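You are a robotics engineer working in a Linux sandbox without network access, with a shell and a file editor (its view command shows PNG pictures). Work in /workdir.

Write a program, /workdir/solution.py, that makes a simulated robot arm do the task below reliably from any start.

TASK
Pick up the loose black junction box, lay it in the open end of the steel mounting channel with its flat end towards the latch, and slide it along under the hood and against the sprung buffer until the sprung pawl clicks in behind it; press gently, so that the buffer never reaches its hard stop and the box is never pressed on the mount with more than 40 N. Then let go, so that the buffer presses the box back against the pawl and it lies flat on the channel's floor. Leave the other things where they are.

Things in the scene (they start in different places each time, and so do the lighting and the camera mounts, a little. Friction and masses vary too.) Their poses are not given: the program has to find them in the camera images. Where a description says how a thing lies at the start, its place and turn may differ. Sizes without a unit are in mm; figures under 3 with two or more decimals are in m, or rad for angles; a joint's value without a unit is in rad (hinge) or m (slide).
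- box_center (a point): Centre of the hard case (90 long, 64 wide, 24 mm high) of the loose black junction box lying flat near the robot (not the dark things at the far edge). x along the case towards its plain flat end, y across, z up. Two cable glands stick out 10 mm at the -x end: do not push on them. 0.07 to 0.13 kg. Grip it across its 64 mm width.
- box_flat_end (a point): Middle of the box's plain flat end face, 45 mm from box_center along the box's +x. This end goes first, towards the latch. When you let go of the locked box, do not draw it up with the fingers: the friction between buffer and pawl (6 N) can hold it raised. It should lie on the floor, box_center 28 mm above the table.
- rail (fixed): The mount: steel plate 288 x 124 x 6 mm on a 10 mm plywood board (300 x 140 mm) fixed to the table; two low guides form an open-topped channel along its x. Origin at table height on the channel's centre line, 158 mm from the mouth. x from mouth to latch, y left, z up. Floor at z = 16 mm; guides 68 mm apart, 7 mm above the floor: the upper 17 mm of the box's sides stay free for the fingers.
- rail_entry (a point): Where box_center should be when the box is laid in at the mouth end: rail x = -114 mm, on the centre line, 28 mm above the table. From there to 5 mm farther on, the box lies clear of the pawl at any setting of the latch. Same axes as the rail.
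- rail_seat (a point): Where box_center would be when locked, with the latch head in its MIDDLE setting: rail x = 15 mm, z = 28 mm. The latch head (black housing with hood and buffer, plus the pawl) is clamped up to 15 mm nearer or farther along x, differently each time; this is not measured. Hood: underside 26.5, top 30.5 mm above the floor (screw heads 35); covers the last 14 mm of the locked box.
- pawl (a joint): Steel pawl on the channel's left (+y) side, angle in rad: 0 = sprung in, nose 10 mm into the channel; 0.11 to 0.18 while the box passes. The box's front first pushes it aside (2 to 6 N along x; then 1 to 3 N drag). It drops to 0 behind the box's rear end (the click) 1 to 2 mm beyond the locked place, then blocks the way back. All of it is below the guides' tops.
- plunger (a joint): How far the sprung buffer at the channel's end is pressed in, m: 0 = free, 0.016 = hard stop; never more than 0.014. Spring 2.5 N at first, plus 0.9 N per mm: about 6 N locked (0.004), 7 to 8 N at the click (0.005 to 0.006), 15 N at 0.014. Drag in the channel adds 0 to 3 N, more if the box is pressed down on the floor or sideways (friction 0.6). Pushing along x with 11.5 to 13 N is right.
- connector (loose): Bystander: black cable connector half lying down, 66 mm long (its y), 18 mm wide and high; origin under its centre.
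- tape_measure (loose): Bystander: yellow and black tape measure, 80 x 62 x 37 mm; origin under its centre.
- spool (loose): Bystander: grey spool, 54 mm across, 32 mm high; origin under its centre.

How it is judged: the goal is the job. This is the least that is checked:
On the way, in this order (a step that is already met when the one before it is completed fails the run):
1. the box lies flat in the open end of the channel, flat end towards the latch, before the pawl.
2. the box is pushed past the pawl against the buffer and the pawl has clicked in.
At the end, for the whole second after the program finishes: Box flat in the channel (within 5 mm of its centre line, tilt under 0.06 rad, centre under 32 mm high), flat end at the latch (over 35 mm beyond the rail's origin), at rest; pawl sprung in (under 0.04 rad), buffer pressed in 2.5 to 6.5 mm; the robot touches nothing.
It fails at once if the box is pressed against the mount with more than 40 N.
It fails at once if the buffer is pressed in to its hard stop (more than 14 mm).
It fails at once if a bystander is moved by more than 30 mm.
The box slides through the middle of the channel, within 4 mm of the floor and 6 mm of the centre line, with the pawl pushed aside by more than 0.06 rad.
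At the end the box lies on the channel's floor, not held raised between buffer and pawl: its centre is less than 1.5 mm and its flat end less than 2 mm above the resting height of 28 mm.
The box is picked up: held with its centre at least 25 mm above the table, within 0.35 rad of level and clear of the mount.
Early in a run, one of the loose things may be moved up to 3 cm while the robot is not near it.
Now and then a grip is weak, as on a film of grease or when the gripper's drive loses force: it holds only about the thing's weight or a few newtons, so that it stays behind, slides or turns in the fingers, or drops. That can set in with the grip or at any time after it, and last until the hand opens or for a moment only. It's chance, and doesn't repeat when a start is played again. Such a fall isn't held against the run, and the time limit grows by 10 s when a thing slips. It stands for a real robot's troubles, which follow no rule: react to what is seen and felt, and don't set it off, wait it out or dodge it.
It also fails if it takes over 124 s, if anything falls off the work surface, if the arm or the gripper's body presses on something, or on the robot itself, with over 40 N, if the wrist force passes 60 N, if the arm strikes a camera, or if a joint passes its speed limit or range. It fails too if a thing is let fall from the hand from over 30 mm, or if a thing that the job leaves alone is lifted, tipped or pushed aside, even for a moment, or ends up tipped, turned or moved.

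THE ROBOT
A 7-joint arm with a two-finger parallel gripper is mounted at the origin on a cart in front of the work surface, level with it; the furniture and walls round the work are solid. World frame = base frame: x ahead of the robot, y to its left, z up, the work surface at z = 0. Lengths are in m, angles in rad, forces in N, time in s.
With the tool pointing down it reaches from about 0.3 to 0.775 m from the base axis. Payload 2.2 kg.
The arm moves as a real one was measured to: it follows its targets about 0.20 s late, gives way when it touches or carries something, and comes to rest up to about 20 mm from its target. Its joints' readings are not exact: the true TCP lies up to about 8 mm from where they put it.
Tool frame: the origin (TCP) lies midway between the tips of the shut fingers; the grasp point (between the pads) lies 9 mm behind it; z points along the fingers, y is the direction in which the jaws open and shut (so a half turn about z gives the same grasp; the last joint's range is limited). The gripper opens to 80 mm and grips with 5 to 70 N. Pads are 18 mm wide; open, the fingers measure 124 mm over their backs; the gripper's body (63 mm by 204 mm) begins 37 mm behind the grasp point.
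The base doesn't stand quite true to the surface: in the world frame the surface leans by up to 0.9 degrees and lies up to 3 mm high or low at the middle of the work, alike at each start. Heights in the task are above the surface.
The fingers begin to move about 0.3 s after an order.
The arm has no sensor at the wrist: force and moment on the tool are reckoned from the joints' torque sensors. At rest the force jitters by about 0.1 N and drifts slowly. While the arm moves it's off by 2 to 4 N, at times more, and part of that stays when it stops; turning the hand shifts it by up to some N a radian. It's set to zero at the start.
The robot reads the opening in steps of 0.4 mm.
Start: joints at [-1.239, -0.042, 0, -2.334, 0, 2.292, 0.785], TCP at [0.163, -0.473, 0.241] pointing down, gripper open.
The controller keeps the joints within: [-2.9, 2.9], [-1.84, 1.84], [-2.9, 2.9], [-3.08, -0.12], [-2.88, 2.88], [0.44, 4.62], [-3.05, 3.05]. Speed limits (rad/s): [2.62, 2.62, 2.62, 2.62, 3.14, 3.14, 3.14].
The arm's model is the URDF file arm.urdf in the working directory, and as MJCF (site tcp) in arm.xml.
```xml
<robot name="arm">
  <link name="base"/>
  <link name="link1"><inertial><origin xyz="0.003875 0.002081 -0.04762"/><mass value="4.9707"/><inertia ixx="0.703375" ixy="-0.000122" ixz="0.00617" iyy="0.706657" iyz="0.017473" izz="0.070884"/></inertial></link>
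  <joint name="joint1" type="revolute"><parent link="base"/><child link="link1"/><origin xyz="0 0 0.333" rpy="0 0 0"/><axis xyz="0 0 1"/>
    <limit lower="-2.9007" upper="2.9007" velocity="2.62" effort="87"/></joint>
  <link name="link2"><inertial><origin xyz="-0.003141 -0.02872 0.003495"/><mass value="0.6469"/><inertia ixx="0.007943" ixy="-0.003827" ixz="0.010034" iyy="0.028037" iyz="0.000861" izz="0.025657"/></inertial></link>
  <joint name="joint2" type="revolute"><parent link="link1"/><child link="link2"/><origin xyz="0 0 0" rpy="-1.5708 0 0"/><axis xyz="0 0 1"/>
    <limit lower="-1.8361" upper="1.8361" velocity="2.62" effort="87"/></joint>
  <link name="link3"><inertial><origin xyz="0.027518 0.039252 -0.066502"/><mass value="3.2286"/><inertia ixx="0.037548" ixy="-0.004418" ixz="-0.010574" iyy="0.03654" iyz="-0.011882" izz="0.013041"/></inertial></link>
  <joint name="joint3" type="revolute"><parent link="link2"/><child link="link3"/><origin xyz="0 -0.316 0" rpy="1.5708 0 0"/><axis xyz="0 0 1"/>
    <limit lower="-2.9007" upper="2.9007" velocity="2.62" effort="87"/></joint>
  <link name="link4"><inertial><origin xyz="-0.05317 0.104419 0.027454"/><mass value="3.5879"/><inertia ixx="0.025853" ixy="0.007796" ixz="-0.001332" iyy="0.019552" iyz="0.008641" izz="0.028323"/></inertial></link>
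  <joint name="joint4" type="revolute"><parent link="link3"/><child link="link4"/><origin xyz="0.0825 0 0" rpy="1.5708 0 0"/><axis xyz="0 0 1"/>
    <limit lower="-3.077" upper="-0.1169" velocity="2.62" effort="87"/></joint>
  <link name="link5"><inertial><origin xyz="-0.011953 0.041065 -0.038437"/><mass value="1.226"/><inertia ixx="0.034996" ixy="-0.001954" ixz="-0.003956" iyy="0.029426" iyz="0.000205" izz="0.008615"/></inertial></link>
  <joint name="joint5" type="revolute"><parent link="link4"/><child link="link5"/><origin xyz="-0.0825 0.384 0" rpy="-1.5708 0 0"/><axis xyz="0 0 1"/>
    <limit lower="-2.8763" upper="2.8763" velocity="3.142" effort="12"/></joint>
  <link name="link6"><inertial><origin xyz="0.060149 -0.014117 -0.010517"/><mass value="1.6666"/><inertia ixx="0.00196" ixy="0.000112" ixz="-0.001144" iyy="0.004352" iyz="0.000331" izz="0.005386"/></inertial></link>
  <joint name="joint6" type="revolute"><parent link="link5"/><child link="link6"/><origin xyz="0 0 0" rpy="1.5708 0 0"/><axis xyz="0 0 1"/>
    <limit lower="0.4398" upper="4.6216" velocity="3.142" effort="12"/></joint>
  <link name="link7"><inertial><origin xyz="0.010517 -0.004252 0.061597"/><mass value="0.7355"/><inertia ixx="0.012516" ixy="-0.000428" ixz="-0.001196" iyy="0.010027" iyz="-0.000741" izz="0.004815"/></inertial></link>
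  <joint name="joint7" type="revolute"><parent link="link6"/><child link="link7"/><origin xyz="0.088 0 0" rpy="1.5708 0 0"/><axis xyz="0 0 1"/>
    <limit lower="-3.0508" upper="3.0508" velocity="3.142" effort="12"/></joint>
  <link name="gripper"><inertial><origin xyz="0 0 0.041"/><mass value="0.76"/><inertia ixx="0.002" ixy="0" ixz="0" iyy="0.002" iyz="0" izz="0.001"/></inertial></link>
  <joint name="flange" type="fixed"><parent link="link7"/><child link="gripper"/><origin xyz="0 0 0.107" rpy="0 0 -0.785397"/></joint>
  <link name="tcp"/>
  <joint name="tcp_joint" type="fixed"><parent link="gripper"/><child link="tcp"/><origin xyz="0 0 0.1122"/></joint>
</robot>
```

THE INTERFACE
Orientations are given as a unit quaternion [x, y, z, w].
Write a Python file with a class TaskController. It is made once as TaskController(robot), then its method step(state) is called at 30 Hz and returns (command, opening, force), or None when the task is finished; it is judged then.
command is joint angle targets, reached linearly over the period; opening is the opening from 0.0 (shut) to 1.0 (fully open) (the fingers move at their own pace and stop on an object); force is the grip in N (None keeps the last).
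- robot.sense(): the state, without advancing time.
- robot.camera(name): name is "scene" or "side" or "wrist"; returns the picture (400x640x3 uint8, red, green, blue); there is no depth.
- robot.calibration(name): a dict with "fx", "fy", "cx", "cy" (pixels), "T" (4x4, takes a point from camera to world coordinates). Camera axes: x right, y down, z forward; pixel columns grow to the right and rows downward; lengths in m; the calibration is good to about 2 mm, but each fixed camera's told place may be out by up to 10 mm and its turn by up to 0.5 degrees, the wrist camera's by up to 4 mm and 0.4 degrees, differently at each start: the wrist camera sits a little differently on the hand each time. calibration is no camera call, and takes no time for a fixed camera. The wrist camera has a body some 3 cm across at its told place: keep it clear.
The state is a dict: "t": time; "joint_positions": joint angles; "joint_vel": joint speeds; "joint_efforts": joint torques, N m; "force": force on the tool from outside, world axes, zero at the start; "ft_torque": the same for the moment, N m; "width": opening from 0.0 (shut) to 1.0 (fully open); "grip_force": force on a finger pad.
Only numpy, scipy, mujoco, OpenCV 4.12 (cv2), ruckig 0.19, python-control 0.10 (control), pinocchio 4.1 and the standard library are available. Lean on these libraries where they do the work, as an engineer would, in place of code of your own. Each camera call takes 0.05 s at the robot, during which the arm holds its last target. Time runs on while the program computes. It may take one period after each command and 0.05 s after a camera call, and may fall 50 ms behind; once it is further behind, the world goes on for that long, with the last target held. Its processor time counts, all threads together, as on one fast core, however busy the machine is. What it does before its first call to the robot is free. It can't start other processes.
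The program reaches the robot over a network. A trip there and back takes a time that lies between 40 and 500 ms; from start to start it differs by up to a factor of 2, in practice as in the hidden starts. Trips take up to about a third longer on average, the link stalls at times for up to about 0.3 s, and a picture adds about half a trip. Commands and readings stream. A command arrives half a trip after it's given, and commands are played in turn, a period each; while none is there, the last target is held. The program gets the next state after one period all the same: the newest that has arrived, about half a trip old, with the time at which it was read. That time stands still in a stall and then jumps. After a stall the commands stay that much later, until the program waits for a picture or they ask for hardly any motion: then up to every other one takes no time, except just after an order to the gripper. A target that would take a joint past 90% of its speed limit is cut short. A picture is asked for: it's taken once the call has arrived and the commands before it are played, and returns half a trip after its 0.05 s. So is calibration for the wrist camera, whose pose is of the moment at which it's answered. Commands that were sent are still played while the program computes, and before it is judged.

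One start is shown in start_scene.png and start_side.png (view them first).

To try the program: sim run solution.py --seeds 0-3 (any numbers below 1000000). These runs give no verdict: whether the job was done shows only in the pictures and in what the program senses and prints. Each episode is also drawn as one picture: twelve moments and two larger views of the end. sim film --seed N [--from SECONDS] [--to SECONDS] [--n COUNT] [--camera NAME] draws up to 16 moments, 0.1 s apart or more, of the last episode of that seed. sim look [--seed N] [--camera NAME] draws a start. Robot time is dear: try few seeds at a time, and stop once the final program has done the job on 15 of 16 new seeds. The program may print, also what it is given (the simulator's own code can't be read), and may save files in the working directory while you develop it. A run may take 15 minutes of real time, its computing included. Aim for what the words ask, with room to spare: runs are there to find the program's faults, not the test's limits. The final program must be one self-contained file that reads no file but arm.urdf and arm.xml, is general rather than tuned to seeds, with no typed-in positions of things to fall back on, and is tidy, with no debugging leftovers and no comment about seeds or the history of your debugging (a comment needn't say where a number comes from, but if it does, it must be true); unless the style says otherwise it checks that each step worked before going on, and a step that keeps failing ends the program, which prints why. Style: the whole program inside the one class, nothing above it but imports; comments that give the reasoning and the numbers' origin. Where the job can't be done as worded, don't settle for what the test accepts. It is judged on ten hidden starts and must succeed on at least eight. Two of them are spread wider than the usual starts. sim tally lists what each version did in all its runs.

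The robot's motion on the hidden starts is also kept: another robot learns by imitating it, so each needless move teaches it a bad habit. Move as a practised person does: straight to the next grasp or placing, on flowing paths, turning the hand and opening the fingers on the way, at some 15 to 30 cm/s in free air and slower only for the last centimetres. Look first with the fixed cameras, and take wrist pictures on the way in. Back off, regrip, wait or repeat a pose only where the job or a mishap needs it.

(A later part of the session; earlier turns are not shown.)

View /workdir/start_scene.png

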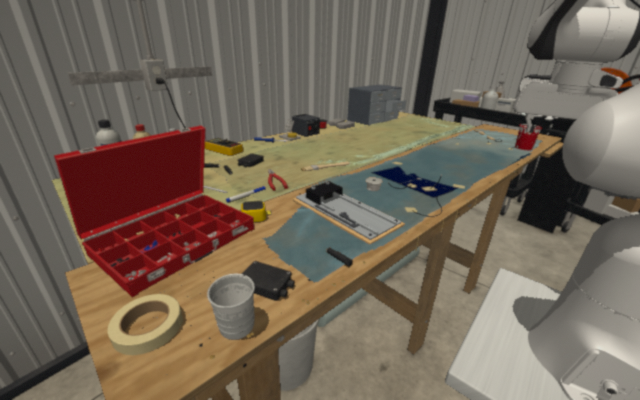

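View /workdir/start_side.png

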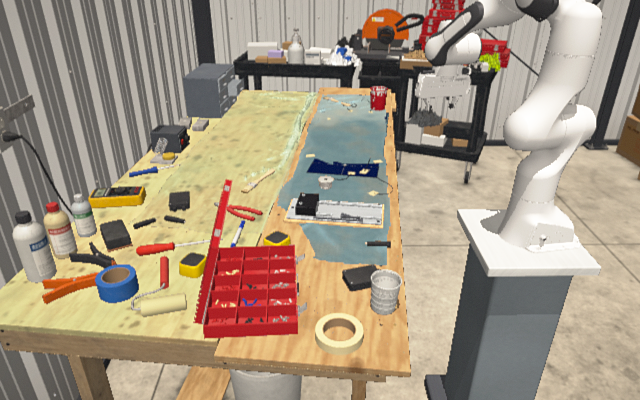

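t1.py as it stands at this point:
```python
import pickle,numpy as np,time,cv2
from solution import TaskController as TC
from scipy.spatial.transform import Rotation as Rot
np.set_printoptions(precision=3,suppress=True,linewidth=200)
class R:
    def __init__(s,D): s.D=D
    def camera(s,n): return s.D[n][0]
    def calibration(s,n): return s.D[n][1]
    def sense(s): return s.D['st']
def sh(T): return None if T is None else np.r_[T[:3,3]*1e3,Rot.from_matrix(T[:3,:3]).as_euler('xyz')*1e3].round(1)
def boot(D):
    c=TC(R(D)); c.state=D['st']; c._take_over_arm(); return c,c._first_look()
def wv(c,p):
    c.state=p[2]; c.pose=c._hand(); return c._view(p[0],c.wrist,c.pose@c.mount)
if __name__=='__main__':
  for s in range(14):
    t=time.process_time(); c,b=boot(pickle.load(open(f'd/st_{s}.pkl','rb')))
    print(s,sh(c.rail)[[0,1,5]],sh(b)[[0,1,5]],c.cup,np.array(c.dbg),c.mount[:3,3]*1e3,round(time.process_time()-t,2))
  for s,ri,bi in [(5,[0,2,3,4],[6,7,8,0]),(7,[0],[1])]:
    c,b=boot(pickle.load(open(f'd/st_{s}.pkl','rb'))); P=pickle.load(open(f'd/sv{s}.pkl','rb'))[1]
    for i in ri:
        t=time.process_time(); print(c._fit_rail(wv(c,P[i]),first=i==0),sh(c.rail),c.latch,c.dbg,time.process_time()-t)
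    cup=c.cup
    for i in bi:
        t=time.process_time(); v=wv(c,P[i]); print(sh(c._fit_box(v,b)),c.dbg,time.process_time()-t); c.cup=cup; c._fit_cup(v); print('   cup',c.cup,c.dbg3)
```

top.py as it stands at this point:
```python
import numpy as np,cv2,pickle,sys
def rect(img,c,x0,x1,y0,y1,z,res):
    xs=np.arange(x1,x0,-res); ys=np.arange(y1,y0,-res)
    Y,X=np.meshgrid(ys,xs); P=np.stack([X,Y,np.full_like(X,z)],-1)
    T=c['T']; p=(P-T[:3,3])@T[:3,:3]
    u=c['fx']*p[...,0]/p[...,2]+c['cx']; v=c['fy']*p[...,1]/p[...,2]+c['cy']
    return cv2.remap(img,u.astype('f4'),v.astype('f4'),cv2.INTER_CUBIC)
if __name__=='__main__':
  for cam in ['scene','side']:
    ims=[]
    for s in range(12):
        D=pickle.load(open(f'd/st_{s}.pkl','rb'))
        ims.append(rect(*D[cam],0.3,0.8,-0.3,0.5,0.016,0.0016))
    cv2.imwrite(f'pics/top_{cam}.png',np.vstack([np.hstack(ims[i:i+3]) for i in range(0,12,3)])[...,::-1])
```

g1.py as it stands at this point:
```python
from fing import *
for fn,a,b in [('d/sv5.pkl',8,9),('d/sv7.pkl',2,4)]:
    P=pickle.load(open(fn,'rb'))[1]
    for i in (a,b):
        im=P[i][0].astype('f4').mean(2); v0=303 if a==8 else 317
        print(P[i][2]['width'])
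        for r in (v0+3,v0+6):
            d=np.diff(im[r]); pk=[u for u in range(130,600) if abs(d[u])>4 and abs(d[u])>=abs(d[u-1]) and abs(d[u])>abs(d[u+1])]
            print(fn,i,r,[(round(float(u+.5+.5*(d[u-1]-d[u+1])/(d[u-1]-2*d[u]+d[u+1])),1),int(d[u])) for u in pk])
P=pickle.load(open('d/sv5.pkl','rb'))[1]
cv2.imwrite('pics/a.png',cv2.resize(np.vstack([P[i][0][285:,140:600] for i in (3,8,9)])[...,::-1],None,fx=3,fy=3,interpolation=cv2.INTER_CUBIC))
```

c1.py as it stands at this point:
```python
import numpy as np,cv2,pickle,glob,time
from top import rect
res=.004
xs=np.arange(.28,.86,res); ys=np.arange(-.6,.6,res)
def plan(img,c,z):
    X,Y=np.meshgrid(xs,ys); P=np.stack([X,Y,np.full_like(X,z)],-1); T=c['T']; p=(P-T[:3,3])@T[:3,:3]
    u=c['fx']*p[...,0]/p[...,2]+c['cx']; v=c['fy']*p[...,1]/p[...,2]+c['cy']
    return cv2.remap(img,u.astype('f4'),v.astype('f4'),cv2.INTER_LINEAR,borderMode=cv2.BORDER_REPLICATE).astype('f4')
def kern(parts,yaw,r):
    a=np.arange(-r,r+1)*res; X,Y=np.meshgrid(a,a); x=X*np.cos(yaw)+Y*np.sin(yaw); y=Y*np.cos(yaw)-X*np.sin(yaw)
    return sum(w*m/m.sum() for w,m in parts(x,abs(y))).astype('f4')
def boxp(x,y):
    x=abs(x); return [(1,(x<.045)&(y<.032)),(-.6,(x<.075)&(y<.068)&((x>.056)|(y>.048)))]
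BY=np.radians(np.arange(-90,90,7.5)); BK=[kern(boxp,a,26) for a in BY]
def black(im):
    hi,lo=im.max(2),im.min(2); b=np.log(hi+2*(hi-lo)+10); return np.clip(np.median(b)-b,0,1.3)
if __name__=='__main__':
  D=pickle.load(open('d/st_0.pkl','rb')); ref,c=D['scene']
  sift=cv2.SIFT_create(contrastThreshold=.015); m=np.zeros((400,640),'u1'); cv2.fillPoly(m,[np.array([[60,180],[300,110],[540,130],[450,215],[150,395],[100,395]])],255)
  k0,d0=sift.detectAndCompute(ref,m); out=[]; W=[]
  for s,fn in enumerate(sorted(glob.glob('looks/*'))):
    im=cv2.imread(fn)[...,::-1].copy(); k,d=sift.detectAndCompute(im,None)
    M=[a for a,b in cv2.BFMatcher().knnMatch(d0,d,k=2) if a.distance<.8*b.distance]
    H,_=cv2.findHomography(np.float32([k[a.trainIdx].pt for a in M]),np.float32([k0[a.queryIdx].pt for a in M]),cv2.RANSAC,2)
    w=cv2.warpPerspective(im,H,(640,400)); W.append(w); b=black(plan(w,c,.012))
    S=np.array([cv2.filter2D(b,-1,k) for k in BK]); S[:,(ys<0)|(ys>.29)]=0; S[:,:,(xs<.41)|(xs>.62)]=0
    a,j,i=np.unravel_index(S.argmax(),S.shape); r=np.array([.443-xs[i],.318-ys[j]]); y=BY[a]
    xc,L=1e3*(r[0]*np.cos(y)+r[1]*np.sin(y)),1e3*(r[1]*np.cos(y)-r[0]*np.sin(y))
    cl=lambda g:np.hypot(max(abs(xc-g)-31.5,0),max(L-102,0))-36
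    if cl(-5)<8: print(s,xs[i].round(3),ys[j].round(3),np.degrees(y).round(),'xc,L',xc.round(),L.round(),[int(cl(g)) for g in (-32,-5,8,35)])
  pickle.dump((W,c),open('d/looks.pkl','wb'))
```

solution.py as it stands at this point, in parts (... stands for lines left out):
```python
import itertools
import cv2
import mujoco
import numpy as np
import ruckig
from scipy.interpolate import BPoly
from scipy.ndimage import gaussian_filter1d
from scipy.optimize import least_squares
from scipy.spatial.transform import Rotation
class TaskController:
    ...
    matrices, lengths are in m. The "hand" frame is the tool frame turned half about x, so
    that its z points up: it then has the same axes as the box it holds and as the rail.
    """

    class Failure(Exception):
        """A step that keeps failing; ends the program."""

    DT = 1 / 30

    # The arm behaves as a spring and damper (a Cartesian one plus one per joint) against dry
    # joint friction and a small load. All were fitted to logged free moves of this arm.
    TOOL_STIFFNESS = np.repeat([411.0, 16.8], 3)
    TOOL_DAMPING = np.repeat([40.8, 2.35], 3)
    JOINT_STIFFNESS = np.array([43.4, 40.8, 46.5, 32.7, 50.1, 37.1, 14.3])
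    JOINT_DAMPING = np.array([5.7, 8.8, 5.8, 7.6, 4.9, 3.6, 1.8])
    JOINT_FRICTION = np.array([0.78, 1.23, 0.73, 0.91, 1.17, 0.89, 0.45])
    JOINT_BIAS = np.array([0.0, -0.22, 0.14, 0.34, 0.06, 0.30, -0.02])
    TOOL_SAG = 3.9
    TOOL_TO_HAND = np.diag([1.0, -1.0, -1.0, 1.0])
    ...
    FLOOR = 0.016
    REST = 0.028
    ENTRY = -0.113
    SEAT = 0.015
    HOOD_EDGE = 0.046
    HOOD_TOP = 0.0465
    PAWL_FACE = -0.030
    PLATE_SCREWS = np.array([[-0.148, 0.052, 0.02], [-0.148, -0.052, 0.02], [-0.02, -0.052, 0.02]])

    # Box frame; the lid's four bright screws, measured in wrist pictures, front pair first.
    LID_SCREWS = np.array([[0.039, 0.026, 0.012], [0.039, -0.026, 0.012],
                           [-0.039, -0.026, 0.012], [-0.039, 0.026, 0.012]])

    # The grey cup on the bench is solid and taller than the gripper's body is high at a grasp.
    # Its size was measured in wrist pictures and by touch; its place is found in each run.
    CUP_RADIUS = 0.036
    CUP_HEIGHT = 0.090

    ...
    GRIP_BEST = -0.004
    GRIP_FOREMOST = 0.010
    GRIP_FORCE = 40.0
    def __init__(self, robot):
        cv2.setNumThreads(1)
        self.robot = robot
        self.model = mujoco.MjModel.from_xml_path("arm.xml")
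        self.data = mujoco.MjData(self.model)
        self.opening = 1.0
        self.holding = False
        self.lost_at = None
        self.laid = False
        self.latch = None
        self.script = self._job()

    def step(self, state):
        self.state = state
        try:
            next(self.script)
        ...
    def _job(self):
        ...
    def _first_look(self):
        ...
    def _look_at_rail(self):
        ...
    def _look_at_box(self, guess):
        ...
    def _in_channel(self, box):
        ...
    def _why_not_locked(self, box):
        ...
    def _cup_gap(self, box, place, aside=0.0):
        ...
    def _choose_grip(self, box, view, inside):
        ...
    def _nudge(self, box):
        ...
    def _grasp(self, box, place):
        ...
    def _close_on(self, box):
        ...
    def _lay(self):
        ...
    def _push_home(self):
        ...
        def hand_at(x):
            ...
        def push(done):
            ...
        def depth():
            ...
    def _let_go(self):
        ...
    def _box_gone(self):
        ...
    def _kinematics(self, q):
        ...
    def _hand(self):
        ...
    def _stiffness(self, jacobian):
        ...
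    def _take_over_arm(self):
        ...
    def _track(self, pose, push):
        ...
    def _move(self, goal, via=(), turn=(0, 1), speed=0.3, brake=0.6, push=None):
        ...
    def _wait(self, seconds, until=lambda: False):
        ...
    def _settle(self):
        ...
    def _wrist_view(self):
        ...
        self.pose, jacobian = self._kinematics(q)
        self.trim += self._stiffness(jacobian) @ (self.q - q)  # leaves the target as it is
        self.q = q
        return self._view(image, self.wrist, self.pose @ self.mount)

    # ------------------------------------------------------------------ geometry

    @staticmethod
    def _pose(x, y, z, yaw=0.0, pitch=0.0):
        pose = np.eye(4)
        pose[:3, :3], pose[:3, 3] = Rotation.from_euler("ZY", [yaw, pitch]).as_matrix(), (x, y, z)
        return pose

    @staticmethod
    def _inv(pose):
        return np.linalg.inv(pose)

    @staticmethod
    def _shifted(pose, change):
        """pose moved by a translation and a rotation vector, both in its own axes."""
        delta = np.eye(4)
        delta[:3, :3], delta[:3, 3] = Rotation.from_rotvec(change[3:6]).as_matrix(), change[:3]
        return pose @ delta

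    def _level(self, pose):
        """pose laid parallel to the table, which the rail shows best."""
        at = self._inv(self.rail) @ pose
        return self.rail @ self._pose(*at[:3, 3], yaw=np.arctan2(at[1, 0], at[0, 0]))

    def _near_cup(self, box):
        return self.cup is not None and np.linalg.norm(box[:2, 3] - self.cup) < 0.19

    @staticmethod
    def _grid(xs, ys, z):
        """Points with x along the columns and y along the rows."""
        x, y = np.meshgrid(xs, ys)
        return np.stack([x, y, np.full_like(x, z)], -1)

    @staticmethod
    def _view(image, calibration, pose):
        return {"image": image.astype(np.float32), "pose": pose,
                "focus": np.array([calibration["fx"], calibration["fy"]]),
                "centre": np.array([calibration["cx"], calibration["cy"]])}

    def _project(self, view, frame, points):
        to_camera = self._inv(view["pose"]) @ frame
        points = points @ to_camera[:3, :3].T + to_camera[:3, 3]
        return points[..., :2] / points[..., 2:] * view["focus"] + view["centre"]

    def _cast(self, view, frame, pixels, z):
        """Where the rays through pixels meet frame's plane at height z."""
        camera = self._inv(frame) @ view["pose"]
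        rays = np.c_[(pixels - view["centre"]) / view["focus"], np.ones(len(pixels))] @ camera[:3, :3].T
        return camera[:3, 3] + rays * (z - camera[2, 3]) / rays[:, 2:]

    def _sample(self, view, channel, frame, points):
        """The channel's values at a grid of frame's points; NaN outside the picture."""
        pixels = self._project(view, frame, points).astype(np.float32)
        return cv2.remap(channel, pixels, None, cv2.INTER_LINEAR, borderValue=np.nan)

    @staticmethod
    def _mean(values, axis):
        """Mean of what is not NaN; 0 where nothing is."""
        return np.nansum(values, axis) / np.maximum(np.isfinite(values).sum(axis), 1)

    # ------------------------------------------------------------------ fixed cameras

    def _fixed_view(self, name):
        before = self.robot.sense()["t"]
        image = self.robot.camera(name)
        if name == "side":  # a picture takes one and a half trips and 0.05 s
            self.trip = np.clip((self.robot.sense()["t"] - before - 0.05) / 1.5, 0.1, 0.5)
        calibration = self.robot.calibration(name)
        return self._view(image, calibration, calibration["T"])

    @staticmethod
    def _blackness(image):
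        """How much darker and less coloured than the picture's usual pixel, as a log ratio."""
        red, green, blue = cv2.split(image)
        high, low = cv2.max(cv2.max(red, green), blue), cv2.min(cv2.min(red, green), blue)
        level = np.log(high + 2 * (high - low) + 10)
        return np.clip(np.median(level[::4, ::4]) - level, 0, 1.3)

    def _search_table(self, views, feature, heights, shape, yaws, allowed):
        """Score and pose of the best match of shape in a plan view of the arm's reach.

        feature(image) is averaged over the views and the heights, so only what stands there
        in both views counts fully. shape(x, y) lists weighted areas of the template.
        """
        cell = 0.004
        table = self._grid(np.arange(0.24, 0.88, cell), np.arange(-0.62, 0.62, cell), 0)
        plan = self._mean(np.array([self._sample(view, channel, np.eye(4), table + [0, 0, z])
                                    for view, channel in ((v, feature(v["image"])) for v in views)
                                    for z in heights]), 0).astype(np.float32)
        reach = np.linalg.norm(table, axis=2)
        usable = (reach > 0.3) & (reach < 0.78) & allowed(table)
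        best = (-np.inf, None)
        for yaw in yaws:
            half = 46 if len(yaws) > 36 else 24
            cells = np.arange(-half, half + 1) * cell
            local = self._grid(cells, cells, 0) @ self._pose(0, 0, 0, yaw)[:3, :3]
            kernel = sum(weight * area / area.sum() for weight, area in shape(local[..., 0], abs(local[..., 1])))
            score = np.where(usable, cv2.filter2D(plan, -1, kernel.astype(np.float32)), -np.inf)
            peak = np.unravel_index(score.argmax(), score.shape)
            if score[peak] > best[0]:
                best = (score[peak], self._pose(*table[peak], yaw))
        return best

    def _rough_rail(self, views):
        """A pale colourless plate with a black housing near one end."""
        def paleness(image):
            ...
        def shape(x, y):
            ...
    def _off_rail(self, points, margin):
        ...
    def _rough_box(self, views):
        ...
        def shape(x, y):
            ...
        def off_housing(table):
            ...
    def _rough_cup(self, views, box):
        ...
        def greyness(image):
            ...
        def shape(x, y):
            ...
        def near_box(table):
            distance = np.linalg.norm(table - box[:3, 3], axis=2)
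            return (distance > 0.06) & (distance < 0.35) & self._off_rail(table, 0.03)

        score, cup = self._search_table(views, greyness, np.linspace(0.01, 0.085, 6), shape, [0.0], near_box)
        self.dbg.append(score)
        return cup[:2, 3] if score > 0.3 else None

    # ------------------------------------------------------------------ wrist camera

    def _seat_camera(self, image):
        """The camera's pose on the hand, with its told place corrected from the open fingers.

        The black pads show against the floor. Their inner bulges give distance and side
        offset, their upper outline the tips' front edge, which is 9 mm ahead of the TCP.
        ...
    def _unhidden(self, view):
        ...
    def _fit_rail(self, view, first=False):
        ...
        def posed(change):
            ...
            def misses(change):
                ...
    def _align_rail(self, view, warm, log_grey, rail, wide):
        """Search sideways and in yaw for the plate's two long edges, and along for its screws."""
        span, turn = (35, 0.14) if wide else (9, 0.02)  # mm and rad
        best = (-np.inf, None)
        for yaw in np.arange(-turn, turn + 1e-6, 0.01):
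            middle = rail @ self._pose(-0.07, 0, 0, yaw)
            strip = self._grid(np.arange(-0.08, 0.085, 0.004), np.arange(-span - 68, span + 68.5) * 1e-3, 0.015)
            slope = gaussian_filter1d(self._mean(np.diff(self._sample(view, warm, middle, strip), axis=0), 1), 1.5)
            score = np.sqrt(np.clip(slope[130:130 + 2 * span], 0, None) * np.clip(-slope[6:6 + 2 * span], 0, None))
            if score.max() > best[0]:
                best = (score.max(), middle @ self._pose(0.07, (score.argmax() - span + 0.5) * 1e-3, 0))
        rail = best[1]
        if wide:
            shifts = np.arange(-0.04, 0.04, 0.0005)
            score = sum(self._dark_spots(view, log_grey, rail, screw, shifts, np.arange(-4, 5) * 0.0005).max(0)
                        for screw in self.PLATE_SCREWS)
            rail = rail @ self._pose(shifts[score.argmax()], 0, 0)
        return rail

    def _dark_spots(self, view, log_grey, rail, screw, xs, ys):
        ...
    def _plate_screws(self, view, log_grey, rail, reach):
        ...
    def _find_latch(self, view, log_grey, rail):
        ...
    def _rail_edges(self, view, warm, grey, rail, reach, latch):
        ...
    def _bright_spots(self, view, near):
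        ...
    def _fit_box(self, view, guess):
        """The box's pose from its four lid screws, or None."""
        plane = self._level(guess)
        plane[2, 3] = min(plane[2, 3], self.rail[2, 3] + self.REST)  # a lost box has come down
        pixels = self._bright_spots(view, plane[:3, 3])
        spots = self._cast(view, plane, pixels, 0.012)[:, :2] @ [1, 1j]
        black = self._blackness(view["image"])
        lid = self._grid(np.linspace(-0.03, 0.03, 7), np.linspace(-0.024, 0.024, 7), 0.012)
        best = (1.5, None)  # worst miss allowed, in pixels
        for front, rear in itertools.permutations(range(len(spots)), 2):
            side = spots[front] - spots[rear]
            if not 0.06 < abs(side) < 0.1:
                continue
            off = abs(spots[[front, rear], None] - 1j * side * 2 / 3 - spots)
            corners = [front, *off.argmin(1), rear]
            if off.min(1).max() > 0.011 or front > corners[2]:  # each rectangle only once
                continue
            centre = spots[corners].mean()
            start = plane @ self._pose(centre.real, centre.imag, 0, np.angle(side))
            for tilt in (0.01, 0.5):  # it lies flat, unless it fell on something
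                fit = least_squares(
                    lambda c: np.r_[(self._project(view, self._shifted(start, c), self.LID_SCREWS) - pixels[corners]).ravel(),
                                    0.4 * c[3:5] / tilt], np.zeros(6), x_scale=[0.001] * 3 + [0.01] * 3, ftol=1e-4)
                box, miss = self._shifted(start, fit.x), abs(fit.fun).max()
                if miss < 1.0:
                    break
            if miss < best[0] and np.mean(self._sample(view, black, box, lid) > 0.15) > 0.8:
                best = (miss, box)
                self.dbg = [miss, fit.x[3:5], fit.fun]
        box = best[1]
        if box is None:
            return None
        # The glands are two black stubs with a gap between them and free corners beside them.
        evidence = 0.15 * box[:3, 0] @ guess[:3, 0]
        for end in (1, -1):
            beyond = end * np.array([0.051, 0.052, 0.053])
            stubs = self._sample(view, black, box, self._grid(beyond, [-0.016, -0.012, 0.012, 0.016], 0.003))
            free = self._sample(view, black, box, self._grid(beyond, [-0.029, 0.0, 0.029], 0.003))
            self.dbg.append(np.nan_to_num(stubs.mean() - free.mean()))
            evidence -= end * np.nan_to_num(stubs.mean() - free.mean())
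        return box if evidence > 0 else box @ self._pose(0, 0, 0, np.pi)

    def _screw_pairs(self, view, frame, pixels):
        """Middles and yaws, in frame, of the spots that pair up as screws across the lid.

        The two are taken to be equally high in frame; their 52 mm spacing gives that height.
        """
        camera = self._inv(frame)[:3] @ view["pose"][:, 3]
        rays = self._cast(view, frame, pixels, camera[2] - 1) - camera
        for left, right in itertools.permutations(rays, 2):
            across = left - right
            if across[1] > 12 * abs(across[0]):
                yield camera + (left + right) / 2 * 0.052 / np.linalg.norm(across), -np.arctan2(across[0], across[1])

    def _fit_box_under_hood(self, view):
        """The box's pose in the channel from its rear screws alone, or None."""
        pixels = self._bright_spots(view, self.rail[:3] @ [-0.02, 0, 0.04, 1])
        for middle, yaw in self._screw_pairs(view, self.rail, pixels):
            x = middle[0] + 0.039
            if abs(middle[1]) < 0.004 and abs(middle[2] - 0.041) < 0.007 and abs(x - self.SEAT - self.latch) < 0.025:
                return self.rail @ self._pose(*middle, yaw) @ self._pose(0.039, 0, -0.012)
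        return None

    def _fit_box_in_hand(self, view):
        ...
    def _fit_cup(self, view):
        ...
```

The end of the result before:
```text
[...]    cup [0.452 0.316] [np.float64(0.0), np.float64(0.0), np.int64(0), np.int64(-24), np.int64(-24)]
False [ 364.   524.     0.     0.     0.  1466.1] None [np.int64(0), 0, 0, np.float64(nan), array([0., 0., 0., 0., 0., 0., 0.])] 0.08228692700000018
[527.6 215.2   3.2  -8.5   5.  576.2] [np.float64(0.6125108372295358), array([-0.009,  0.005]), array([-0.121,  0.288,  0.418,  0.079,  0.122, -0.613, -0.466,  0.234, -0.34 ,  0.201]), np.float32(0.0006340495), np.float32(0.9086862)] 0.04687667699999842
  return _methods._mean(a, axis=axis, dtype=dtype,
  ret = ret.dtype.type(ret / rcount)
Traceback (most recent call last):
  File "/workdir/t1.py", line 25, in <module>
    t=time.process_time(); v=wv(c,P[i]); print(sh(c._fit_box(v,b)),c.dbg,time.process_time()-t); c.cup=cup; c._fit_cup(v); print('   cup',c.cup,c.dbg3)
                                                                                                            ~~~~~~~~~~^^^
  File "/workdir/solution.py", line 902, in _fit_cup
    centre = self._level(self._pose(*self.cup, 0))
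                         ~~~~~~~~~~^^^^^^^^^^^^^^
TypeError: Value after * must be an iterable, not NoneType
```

```bash
cd /workdir; wc solution.py; cat > t2.py <<'E'
from t1 import *
rows=[]
for s in (0,4,7,10):
    D=pickle.load(open(f'd/st_{s}.pkl','rb')); c=TC(R(D)); V=[c._fixed_view(n) for n in ('scene','side')]
    g=c._grid(np.arange(.24,.88,.004),np.arange(-.62,.62,.004),.014); r=[]
    for v in V:
        im=v['image']; pale=2*im.min(2)-im.max(2); pale=np.clip(pale/np.percentile(pale,97),0,1)
        r+= [np.nan_to_num(c._sample(v,im,np.eye(4),g))]+[np.repeat(np.nan_to_num(c._sample(v,x.astype('f4'),np.eye(4),g))[...,None],3,2)*255 for x in (pale,c._blackness(im)/1.3)]
    rows.append(np.hstack(r))
cv2.imwrite('pics/a.png',np.vstack([np.hstack(rows[:2]),np.hstack(rows[2:])])[...,::-1])
E
python t2.py
```

View /workdir/pics/a.png

```text
  920  5943 49170 solution.py
[ WARN:0@1.240] global loadsave.cpp:1063 imwrite_ Unsupported depth image for selected encoder is fallbacked to CV_8U.
```

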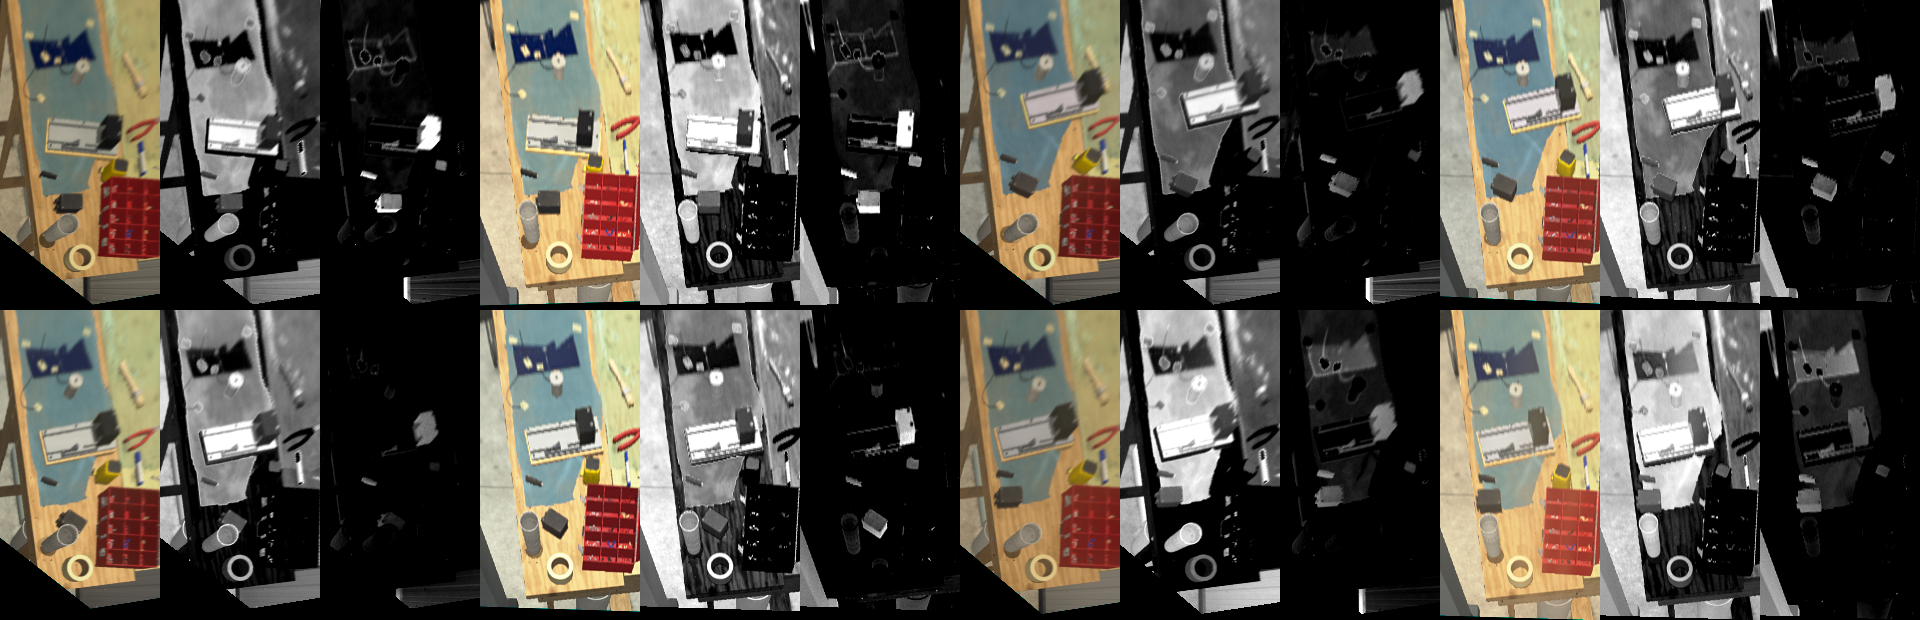

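```bash
cd /workdir; cat > ed.py <<'E'
def sub(a,b,fn='solution.py'):
    s=open(fn).read(); assert s.count(a)==1,(s.count(a),a); open(fn,'w').write(s.replace(a,b))
def between(a,b,new,fn='solution.py'):
    s=open(fn).read(); i=s.index(a); j=s.index(b,i); open(fn,'w').write(s[:i]+new+s[j:])
E
python - <<'E'
from ed import *
between('    @staticmethod\n    def _blackness','    # ------------------------------------------------------------------ wrist camera','''    @staticmethod
    def _high_low(image):
        red, green, blue = cv2.split(image)
        return np.maximum(np.maximum(red, green), blue) + 1, np.minimum(np.minimum(red, green), blue) + 1

    def _blackness(self, image):
        """How much darker than the usual pixel, as a log ratio. Deep colours do not count, but
        the light's tint (up to a third in saturation) does no harm."""
        high, low = self._high_low(image)
        level = np.log(high + 3 * np.maximum(0.7 * high - low, 0) + 5)
        return np.clip(np.nanmedian(level[::4, ::4]) - level, 0, 1.3)

    def _paleness(self, image):
        """Near 1 for bright steel, negative for black."""
        low = self._high_low(image)[1]
        return np.minimum(low / np.nanpercentile(low[::2, ::2], 96), 1) ** 2 - self._blackness(image)

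    def _greyness(self, image):
        high, low = self._high_low(image)
        return np.clip((low / high - 0.73) / 0.12, 0, 1) * (self._blackness(image) < 0.7)

    def _templates(self, shape, size, yaws):
        """Plan view kernels, one per yaw, from shape(x, |y|): a list of weighted areas."""
        cells = np.arange(-round(size / self.CELL), round(size / self.CELL) + 1) * self.CELL
        templates = []
        for yaw in np.radians(yaws):
            local = self._grid(cells, cells, 0) @ self._pose(0, 0, 0, yaw)[:3, :3]
            areas = shape(local[..., 0], abs(local[..., 1]))
            templates.append((yaw, sum(weight * area / area.sum() for weight, area in areas).astype(np.float32)))
        return templates

    @staticmethod
    def _rail_shape(x, y):
        """A pale plate with a black housing near one end."""
        around = (x > -0.184) & (x < 0.13) & (y < 0.10) & ((x < -0.166) | (y > 0.074))
        return [(1, (x > -0.158) & (x < 0.035) & (y < 0.058)), (-0.6, around),
                (-0.4, (x > 0.05) & (x < 0.105) & (y < 0.04))]

    @staticmethod
    def _box_shape(x, y):
        around = (abs(x) < 0.075) & (y < 0.068) & ((abs(x) > 0.056) | (y > 0.048))
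        return [(1, (abs(x) < 0.045) & (y < 0.032)), (-1, around)]

    @staticmethod
    def _cup_shape(x, y):
        radius = np.hypot(x, y)
        return [(1, radius < 0.028), (-1, (radius > 0.045) & (radius < 0.07))]

    def _search_table(self, views, feature, heights, templates, allowed=True):
        """Score and pose of the best match in a plan view of the arm's reach.

        The feature is averaged over the views and the heights, so that only what stands
        there in both views counts in full.
        """
        plans = np.array([feature(self._sample(view, view["image"], np.eye(4), self.table + [0, 0, z]))
                          for view in views for z in heights])
        plan = plans.mean(0).astype(np.float32)
        reach = np.linalg.norm(self.table, axis=2)
        usable = (reach > 0.3) & (reach < 0.78) & np.isfinite(plan) & allowed
        plan[np.isnan(plan)] = np.nanmean(plan)
        best = (-np.inf, None)
        for yaw, kernel in templates:
            score = np.where(usable, cv2.filter2D(plan, -1, kernel), -np.inf)
            peak = np.unravel_index(score.argmax(), score.shape)
            if score[peak] > best[0]:
                best = (score[peak], self._pose(*self.table[peak], yaw))
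        self.dbg.append(best[0])
        return best

    def _rough_rail(self, views):
        score, rail = self._search_table(views, self._paleness, [self.FLOOR], self.rail_templates)
        if score < 0.3:
            raise self.Failure("the fixed cameras do not show the rail")
        return rail

    def _rough_box(self, views):
        """A black rectangle other than the latch's housing; its ends are told apart later."""
        away = np.linalg.norm(self.table - self.rail[:3] @ [0.08, 0, 0, 1], axis=2) > 0.11
        score, box = self._search_table(views, self._blackness, [0.012], self.box_templates, away)
        if score < 0.2:
            raise self.Failure("the fixed cameras do not show the box")
        return box @ self._pose(0, 0, 0.012)

    def _rough_cup(self, views, box):
        """Where a grey column stands near the box, or None."""
        local = (self.table - self.rail[:3, 3]) @ self.rail[:3, :3]
        off_rail = (abs(local[..., 0] + 0.014) > 0.18) | (abs(local[..., 1]) > 0.10)
        distance = np.linalg.norm(self.table - box[:3, 3], axis=2)
        score, cup = self._search_table(views, self._greyness, np.linspace(0.01, 0.085, 5), self.cup_templates,
                                        off_rail & (distance > 0.06) & (distance < 0.3))
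        return cup[:2, 3] if score > 0.35 else None

''')
sub('''        self.latch = None
''','''        self.latch = None
        self.dbg = []
        self.table = self._grid(np.arange(0.24, 0.88, self.CELL), np.arange(-0.64, 0.64, self.CELL), 0)
        self.rail_templates = self._templates(self._rail_shape, 0.2, np.arange(0, 360, 6))
        self.box_templates = self._templates(self._box_shape, 0.1, np.arange(-90, 90, 7.5))
        self.cup_templates = self._templates(self._cup_shape, 0.07, [0])
''')
sub('    DT = 1 / 30\n','    DT = 1 / 30\n    CELL = 0.005  # of the plan views made from the fixed cameras\n')
sub('borderValue=np.nan)','borderValue=(np.nan,) * 3)')
sub('''[[0.039, 0.026, 0.012], [0.039, -0.026, 0.012],
                           [-0.039, -0.026, 0.012], [-0.039, 0.026, 0.012]])''','''[[1, 1, 1], [1, -1, 1], [-1, -1, 1], [-1, 1, 1]]) * [0.0382, 0.0254, 0.012]''')
sub('LID_SCREWS = np.array([[1, 1, 1], [1, -1, 1], [-1, -1, 1], [-1, 1, 1]]) * [0.0382, 0.0254, 0.012]','SCREW_X, SCREW_Y, LID = 0.0382, 0.0254, 0.012\n    LID_SCREWS = np.array([[1, 1, 1], [1, -1, 1], [-1, -1, 1], [-1, 1, 1]]) * [SCREW_X, SCREW_Y, LID]')
sub('their 52 mm spacing','their spacing')
sub('/ 2 * 0.052 / np','* self.SCREW_Y / np')
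sub('x = middle[0] + 0.039','x = middle[0] + self.SCREW_X')
sub('self._pose(0.039, 0, -0.012)','self._pose(self.SCREW_X, 0, -self.LID)')
sub('''            self.dbg.append(np.nan_to_num(stubs.mean() - free.mean()))
            evidence -= end * np.nan_to_num(stubs.mean() - free.mean())''','''            self.dbg.append((stubs.mean(), free.mean()))
            evidence -= end * np.nan_to_num(stubs.mean() + max(stubs.mean() - free.mean(), 0), nan=0.6)''')
E
cat >> t1.py <<'E'
  W,cal=pickle.load(open('d/looks.pkl','rb')); o=[]
  for w in W:
    v=[c._view(w,cal,cal['T'])]; c.dbg=[]; c.rail=c._rough_rail(v); b=c._rough_box(v); cup=c._rough_cup(v,b); o.append(np.r_[sh(c.rail)[[0,1,5]],sh(b)[[0,1,5]],cup*1e3 if cup is not None else [0,0],c.dbg])
  o=np.array(o); print(np.percentile(o,[0,3,10,50,90,97,100],axis=0))
E
OMP_NUM_THREADS=1 python t1.py 2>&1 | sed 's/np.float..//g; s/np.int64//g'
```

```text
0 [585.  -80.  104.7] [515. 195.   0.] [0.45  0.315] [1.038 0.886 0.688] [76.901  9.68  87.832] 0.42
1 [ 605.  -210.  -209.4] [510.   95.  130.9] [0.45 0.31] [1.008 0.602 0.656] [77.298 13.377 87.267] 0.42
2 [ 620.   -60.  -314.2] [ 525.   200.  -523.6] [0.46 0.32] [1.096 0.738 0.611] [78.232 12.443 88.614] 0.43
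3 [ 555. -210.    0.] [500. 150.   0.] [0.45  0.315] [1.094 0.83  0.718] [74.918 12.283 86.911] 0.4
4 [ 670.  -215.  -209.4] [490.  125.  261.8] [0.455 0.31 ] [0.952 0.602 0.654] [74.595 12.153 91.263] 0.4
5 [ 585. -155.    0.] [  240.   -640.  -1570.8] None [1.132 0.679 0.194] [72.991 13.018 90.5  ] 0.39
6 [ 585.  -150.  -104.7] [535.   90.  392.7] [0.455 0.315] [1.02  0.719 0.689] [75.422 13.282 85.915] 0.41
7 [ 580. -120.    0.] [530.  230.  654.5] [0.455 0.31 ] [1.065 0.653 0.662] [75.367 10.991 87.567] 0.38
8 [ 570. -100.    0.] [ 470.   120.  -392.7] None [0.933 0.534 0.301] [76.33  10.641 87.52 ] 0.39
9 [590. -85.   0.] [ 445.   165.  -130.9] [0.455 0.31 ] [1.006 0.633 0.62 ] [75.491 13.478 87.468] 0.41
10 [ 560.  -130.  -104.7] [430. 135.   0.] [0.45 0.32] [0.826 0.643 0.595] [77.748  9.884 90.096] 0.41
11 [ 655.  -230.  -314.2] [570.   65.  654.5] [0.46  0.305] [1.056 0.619 0.661] [78.483 13.099 89.387] 0.41
12 [ 635. -240.    0.] [550. 110.   0.] [0.455 0.31 ] [1.055 0.888 0.613] [74.134 11.928 86.391] 0.39
13 [ 555. -135.    0.] [550.  115.  130.9] [0.45 0.31] [1.181 0.924 0.684] [75.524 13.921 86.687] 0.41
True [ 589.  -163.7   -3.1  -22.9   -4.1 -191.3] -0.013411696960683476 [(103), 103, 3, (0.11216184692743607), array([ 0.027, -0.19 ,  0.234,  0.372,  0.085, -0.049,  0.156,  0.139, -0.352, -0.766, -0.116, -1.711, -0.241])] 0.15539599199999987
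True [ 587.8 -157.7   -3.3  -21.6   -5.1 -184.8] -0.013411696960683476 [(67), 67, 1, (0.08049847366696486), array([-1.104, -0.245, -0.779, -0.121, -0.05 ,  0.319, -0.118,  0.322,  0.   ])] 0.1004019309999995
True [ 587.  -155.3   -2.3  -20.2   -7.1 -181.7] -0.013411696960683476 [(44), 44, 1, (0.0370577959758596), array([-0.206, -0.039, -0.391,  0.058,  0.171,  0.368, -0.201,  0.153,  0.   ])] 0.07727660200000042
True [ 588.2 -157.8   -2.2  -19.3   -7.1 -183.1] -0.013411696960683476 [(66), 66, 2, (0.08639748594538246), array([ 0.101, -0.047, -0.696, -0.017,  0.527,  0.09 ,  0.01 ,  0.206,  0.   , -0.069,  0.   ])] 0.1352111589999998
[ 437.1  192.8    9.    -9.1   -6.  -361. ] [(0.4074905854436679), array([0.009, 0.004]), array([-0.132,  0.067, -0.038,  0.111,  0.328,  0.209, -0.137, -0.407,  0.349,  0.174]), ((0.0529971), (0.03024704)), ((1.0740467), (0.0047506746))] 0.061831307999999474
Traceback (most recent call last):
  File "/workdir/t1.py", line 25, in <module>
    t=time.process_time(); v=wv(c,P[i]); print(sh(c._fit_box(v,b)),c.dbg,time.process_time()-t); c.cup=cup; c._fit_cup(v); print('   cup',c.cup,c.dbg3)
                                                                                                            ~~~~~~~~~~^^^
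  File "/workdir/solution.py", line 911, in _fit_cup
    centre = self._level(self._pose(*self.cup, 0))
                         ~~~~~~~~~~^^^^^^^^^^^^^^
TypeError: Value after * must be an iterable, not NoneType
```

```bash
cd /workdir; python - <<'E'
from ed import *
between('        cells = np.arange(-round(size','        return templates','''        count = 2 * round(size / self.CELL) + 1
        fine = (np.arange(3 * count) - (3 * count - 1) / 2) * self.CELL / 3
        templates = []
        for yaw in np.radians(yaws):
            local = self._grid(fine, fine, 0) @ self._pose(0, 0, 0, yaw)[:3, :3]
            kernel = sum(weight * area / area.sum() for weight, area in shape(local[..., 0], abs(local[..., 1])))
            templates.append((yaw, kernel.reshape(count, 3, count, 3).sum((1, 3)).astype(np.float32)))
''')
sub('''(y < 0.10) & ((x < -0.166) | (y > 0.074))
        return [(1, (x > -0.158) & (x < 0.035) & (y < 0.058)), (-0.6, around),
                (-0.4, (x > 0.05) & (x < 0.105) & (y < 0.04))]''','''(y < 0.09) & ((x < -0.16) | (y > 0.064))
        return [(1, (x > -0.158) & (x < 0.035) & (y < 0.062)), (-0.8, around),
                (-0.2, (x > 0.05) & (x < 0.105) & (y < 0.04))]''')
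sub('''        plans = np.array([feature(self._sample(view, view["image"], np.eye(4), self.table + [0, 0, z]))
                          for view in views for z in heights])
        plan = plans.mean(0).astype(np.float32)
        reach = np.linalg.norm(self.table, axis=2)
        usable = (reach > 0.3) & (reach < 0.78) & np.isfinite(plan) & allowed
''','''        pictures = [self._sample(view, view["image"], np.eye(4), self.table + [0, 0, z])
                    for view in views for z in heights]
        plan = np.mean([feature(picture) for picture in pictures], 0, dtype=np.float32)
        # The bench is wood and a blue mat; the floor and the stands around it are grey.
        coloured = np.all([low < 0.85 * high for high, low in map(self._high_low, pictures[::len(heights)])], 0)
        bench = cv2.blur(coloured.astype(np.float32), (41, 41), borderType=cv2.BORDER_CONSTANT) > 0.2
        reach = np.linalg.norm(self.table, axis=2)
        usable = (reach > 0.3) & (reach < 0.78) & bench & np.isfinite(plan) & allowed
''')
sub('''        return self._view(image, calibration, calibration["T"])
''','''        view = self._view(image, calibration, calibration["T"])
        # Walls, floor and robot fill much of the picture and are grey: take out the light's tint.
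        some = view["image"][::4, ::4]
        high, low = self._high_low(some)
        tint = np.median((some / high[..., None])[(low > 0.7 * high) & (high > 70)], axis=0)
        view["image"] /= tint / tint.max()
        return view
''')
sub('(35, 0.14) if wide','(40, 0.22) if wide')
sub("v=[c._view(w,cal,cal['T'])];","c.robot.D['scene']=(w,cal); v=[c._fixed_view('scene')];",'t1.py')
E
OMP_NUM_THREADS=1 python t1.py 2>&1 | sed 's/np.float..//g; s/np.int64//g'
```

```text
0 [585.  -90.  314.2] [515. 195.   0.] [0.45  0.315] [0.77  0.888 0.683] [76.901  9.68  87.832] 0.67
1 [ 575.  -240.  -628.3] [515.   95.  130.9] [0.45 0.31] [0.587 0.622 0.646] [77.298 13.377 87.267] 0.68
2 [ 620.   -50.  -209.4] [ 525.   200.  -523.6] [0.46  0.315] [0.791 0.737 0.593] [78.232 12.443 88.614] 0.64
3 [ 550.  -235.  -209.4] [500. 150.   0.] [0.45  0.315] [0.793 0.84  0.685] [74.918 12.283 86.911] 0.65
4 [ 665.  -205.  -209.4] [490.  125.  392.7] [0.455 0.31 ] [0.642 0.693 0.678] [74.595 12.153 91.263] 0.66
5 [ 580. -160.    0.] [ 460.   185.  -261.8] [0.46 0.31] [0.808 0.776 0.439] [72.991 13.018 90.5  ] 0.64
6 [ 580.  -180.  -418.9] [535.   85.  392.7] [0.455 0.315] [0.73  0.761 0.685] [75.422 13.282 85.915] 0.64
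7 [ 575. -120.    0.] [530.  230.  654.5] [0.455 0.31 ] [0.764 0.652 0.658] [75.367 10.991 87.567] 0.65
8 [ 565.  -125.  -104.7] [ 470.   120.  -392.7] [0.45 0.31] [0.655 0.597 0.655] [76.33  10.641 87.52 ] 0.68
9 [590. -90.   0.] [ 445.   165.  -130.9] [0.455 0.31 ] [0.693 0.661 0.61 ] [75.491 13.478 87.468] 0.65
10 [ 550.  -150.  -523.6] [435. 135.   0.] [0.45 0.32] [0.607 0.648 0.662] [77.748  9.884 90.096] 0.69
11 [ 650.  -230.  -209.4] [570.   65.  654.5] [0.465 0.305] [0.772 0.647 0.633] [78.483 13.099 89.387] 0.67
12 [ 635. -240.    0.] [550. 110.   0.] [0.455 0.31 ] [0.798 0.897 0.621] [74.134 11.928 86.391] 0.71
13 [ 555. -140.    0.] [550.  115.  130.9] [0.45 0.31] [0.855 0.935 0.674] [75.524 13.921 86.687] 0.71
True [ 589.  -163.7   -3.1  -22.9   -3.4 -191.4] -0.013446718849283841 [(103), 103, 3, (0.11132098049219594), array([ 0.001, -0.196,  0.234,  0.399,  0.078, -0.088, -0.131,  0.032, -0.349, -0.765, -0.113, -0.05 ,  0.155])] 0.2088611930000006
True [ 587.8 -157.7   -3.3  -21.7   -4.9 -184.8] -0.013446718849283841 [(67), 67, 1, (0.08501087356722342), array([-1.122, -0.246, -0.785, -0.123, -0.053,  0.316, -0.16 ,  0.329,  0.   ])] 0.10903654500000037
True [ 587.  -155.3   -2.3  -20.2   -7.  -181.7] -0.013446718849283841 [(44), 44, 1, (0.040672159806846145), array([-0.189, -0.038, -0.392,  0.057,  0.168,  0.376, -0.215,  0.157,  0.   ])] 0.11181628200000127
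True [ 588.2 -157.8   -2.2  -19.4   -7.  -183.1] -0.013446718849283841 [(66), 66, 2, (0.08619461482228637), array([ 0.096, -0.05 , -0.695, -0.014,  0.529,  0.091,  0.012,  0.209, -0.006, -0.072,  0.   ])] 0.10662191700000001
[ 437.1  192.8    9.1   -9.2   -5.8 -361. ] [(0.4083541993761628), array([0.009, 0.005]), array([-0.134,  0.071, -0.034,  0.114,  0.334,  0.202, -0.146, -0.408,  0.346,  0.182]), ((0.05290294), (0.030103214)), ((1.0731913), (0.0044185137))] 0.09433573299999942
   cup [0.45  0.316] [(0.07003974061930189), (0.013765053396840117), (45), (-10), (4)]
[ 435.7  194.2    9.9   -4.8   -4.8 -358.8] [(0.5215629626986124), array([0.013, 0.005]), array([-0.098,  0.06 , -0.054,  0.066,  0.266,  0.251, -0.088, -0.396,  0.522,  0.219]), ((0.019627774), (0.00905549)), ((1.0798435), (0.21563128))] 0.10099956800000065
   cup [0.46 0.31] [(0.017773881309936176), (0.0018251750021330885), (14), (2), (-22)]
[ 439.2  191.9   10.7   -5.2   -7.4 -364.8] [(0.5019842922263624), array([0.013, 0.003]), array([-0.334,  0.039,  0.197,  0.309,  0.371, -0.011, -0.208, -0.365,  0.502,  0.122]), ((0.0), (0.01618721)), ((0.63395023), (0.6965625))] 0.06464057200000006
   cup [0.455 0.314] [(0.05897333703162445), (0.009218330492396391), (90), (-5), (2)]
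None [(0.5019842922263624), array([0.013, 0.003]), array([-0.334,  0.039,  0.197,  0.309,  0.371, -0.011, -0.208, -0.365,  0.502,  0.122]), ((0.0), (0.01618721)), ((0.63395023), (0.6965625))] 0.02596900699999871
   cup [0.46 0.31] [(0.0), (0.0), (0), (-24), (-24)]
True [ 588.8 -126.8   -2.9  -12.7   -4.9 -204.4] -0.006499999999999988 [(88), 88, 3, (0.012982360233350712), array([ 0.354, -0.108,  0.444, -0.281, -1.109,  0.222, -0.114,  0.017, -0.347, -0.423, -0.162, -0.147,  0.   ])] 0.17101295800000038
[529.1 214.9   9.1 -17.6   8.2 576.9] [(0.4050528427680433), array([-0.005,  0.003]), array([-0.031,  0.18 ,  0.214,  0.077,  0.18 , -0.405, -0.395,  0.138, -0.206,  0.112]), ((0.0041958787), (8.0952625e-05)), ((1.2825508), (0.48917213))] 0.037695206000000425
   cup [0.451 0.309] [(0.06260361974425806), (0.010749469668314316), (51), (-4), (-2)]
[[  290.     -250.     -418.9     430.     -215.    -1439.9       0.        0.        0.568     0.446     0.247]
 [  291.85   -233.15   -314.2     446.85   -190.    -1163.701     0.        0.        0.624     0.577     0.309]
 [  520.     -210.     -209.4     455.       64.5    -654.5     450.      305.        0.728     0.629     0.613]
 [  565.     -160.        0.      502.5     155.        0.      450.      315.        0.816     0.817     0.775]
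 [  610.5     -64.5     314.2     570.5     211.      523.6     450.      315.        0.878     0.918     0.783]
 [  629.45    243.15    628.3     675.75    248.15   1081.234   466.3     318.15      0.914     0.955     0.785]
 [  735.      315.     3141.6     710.      260.     1439.9     480.      320.        0.928     0.987     0.791]]
```

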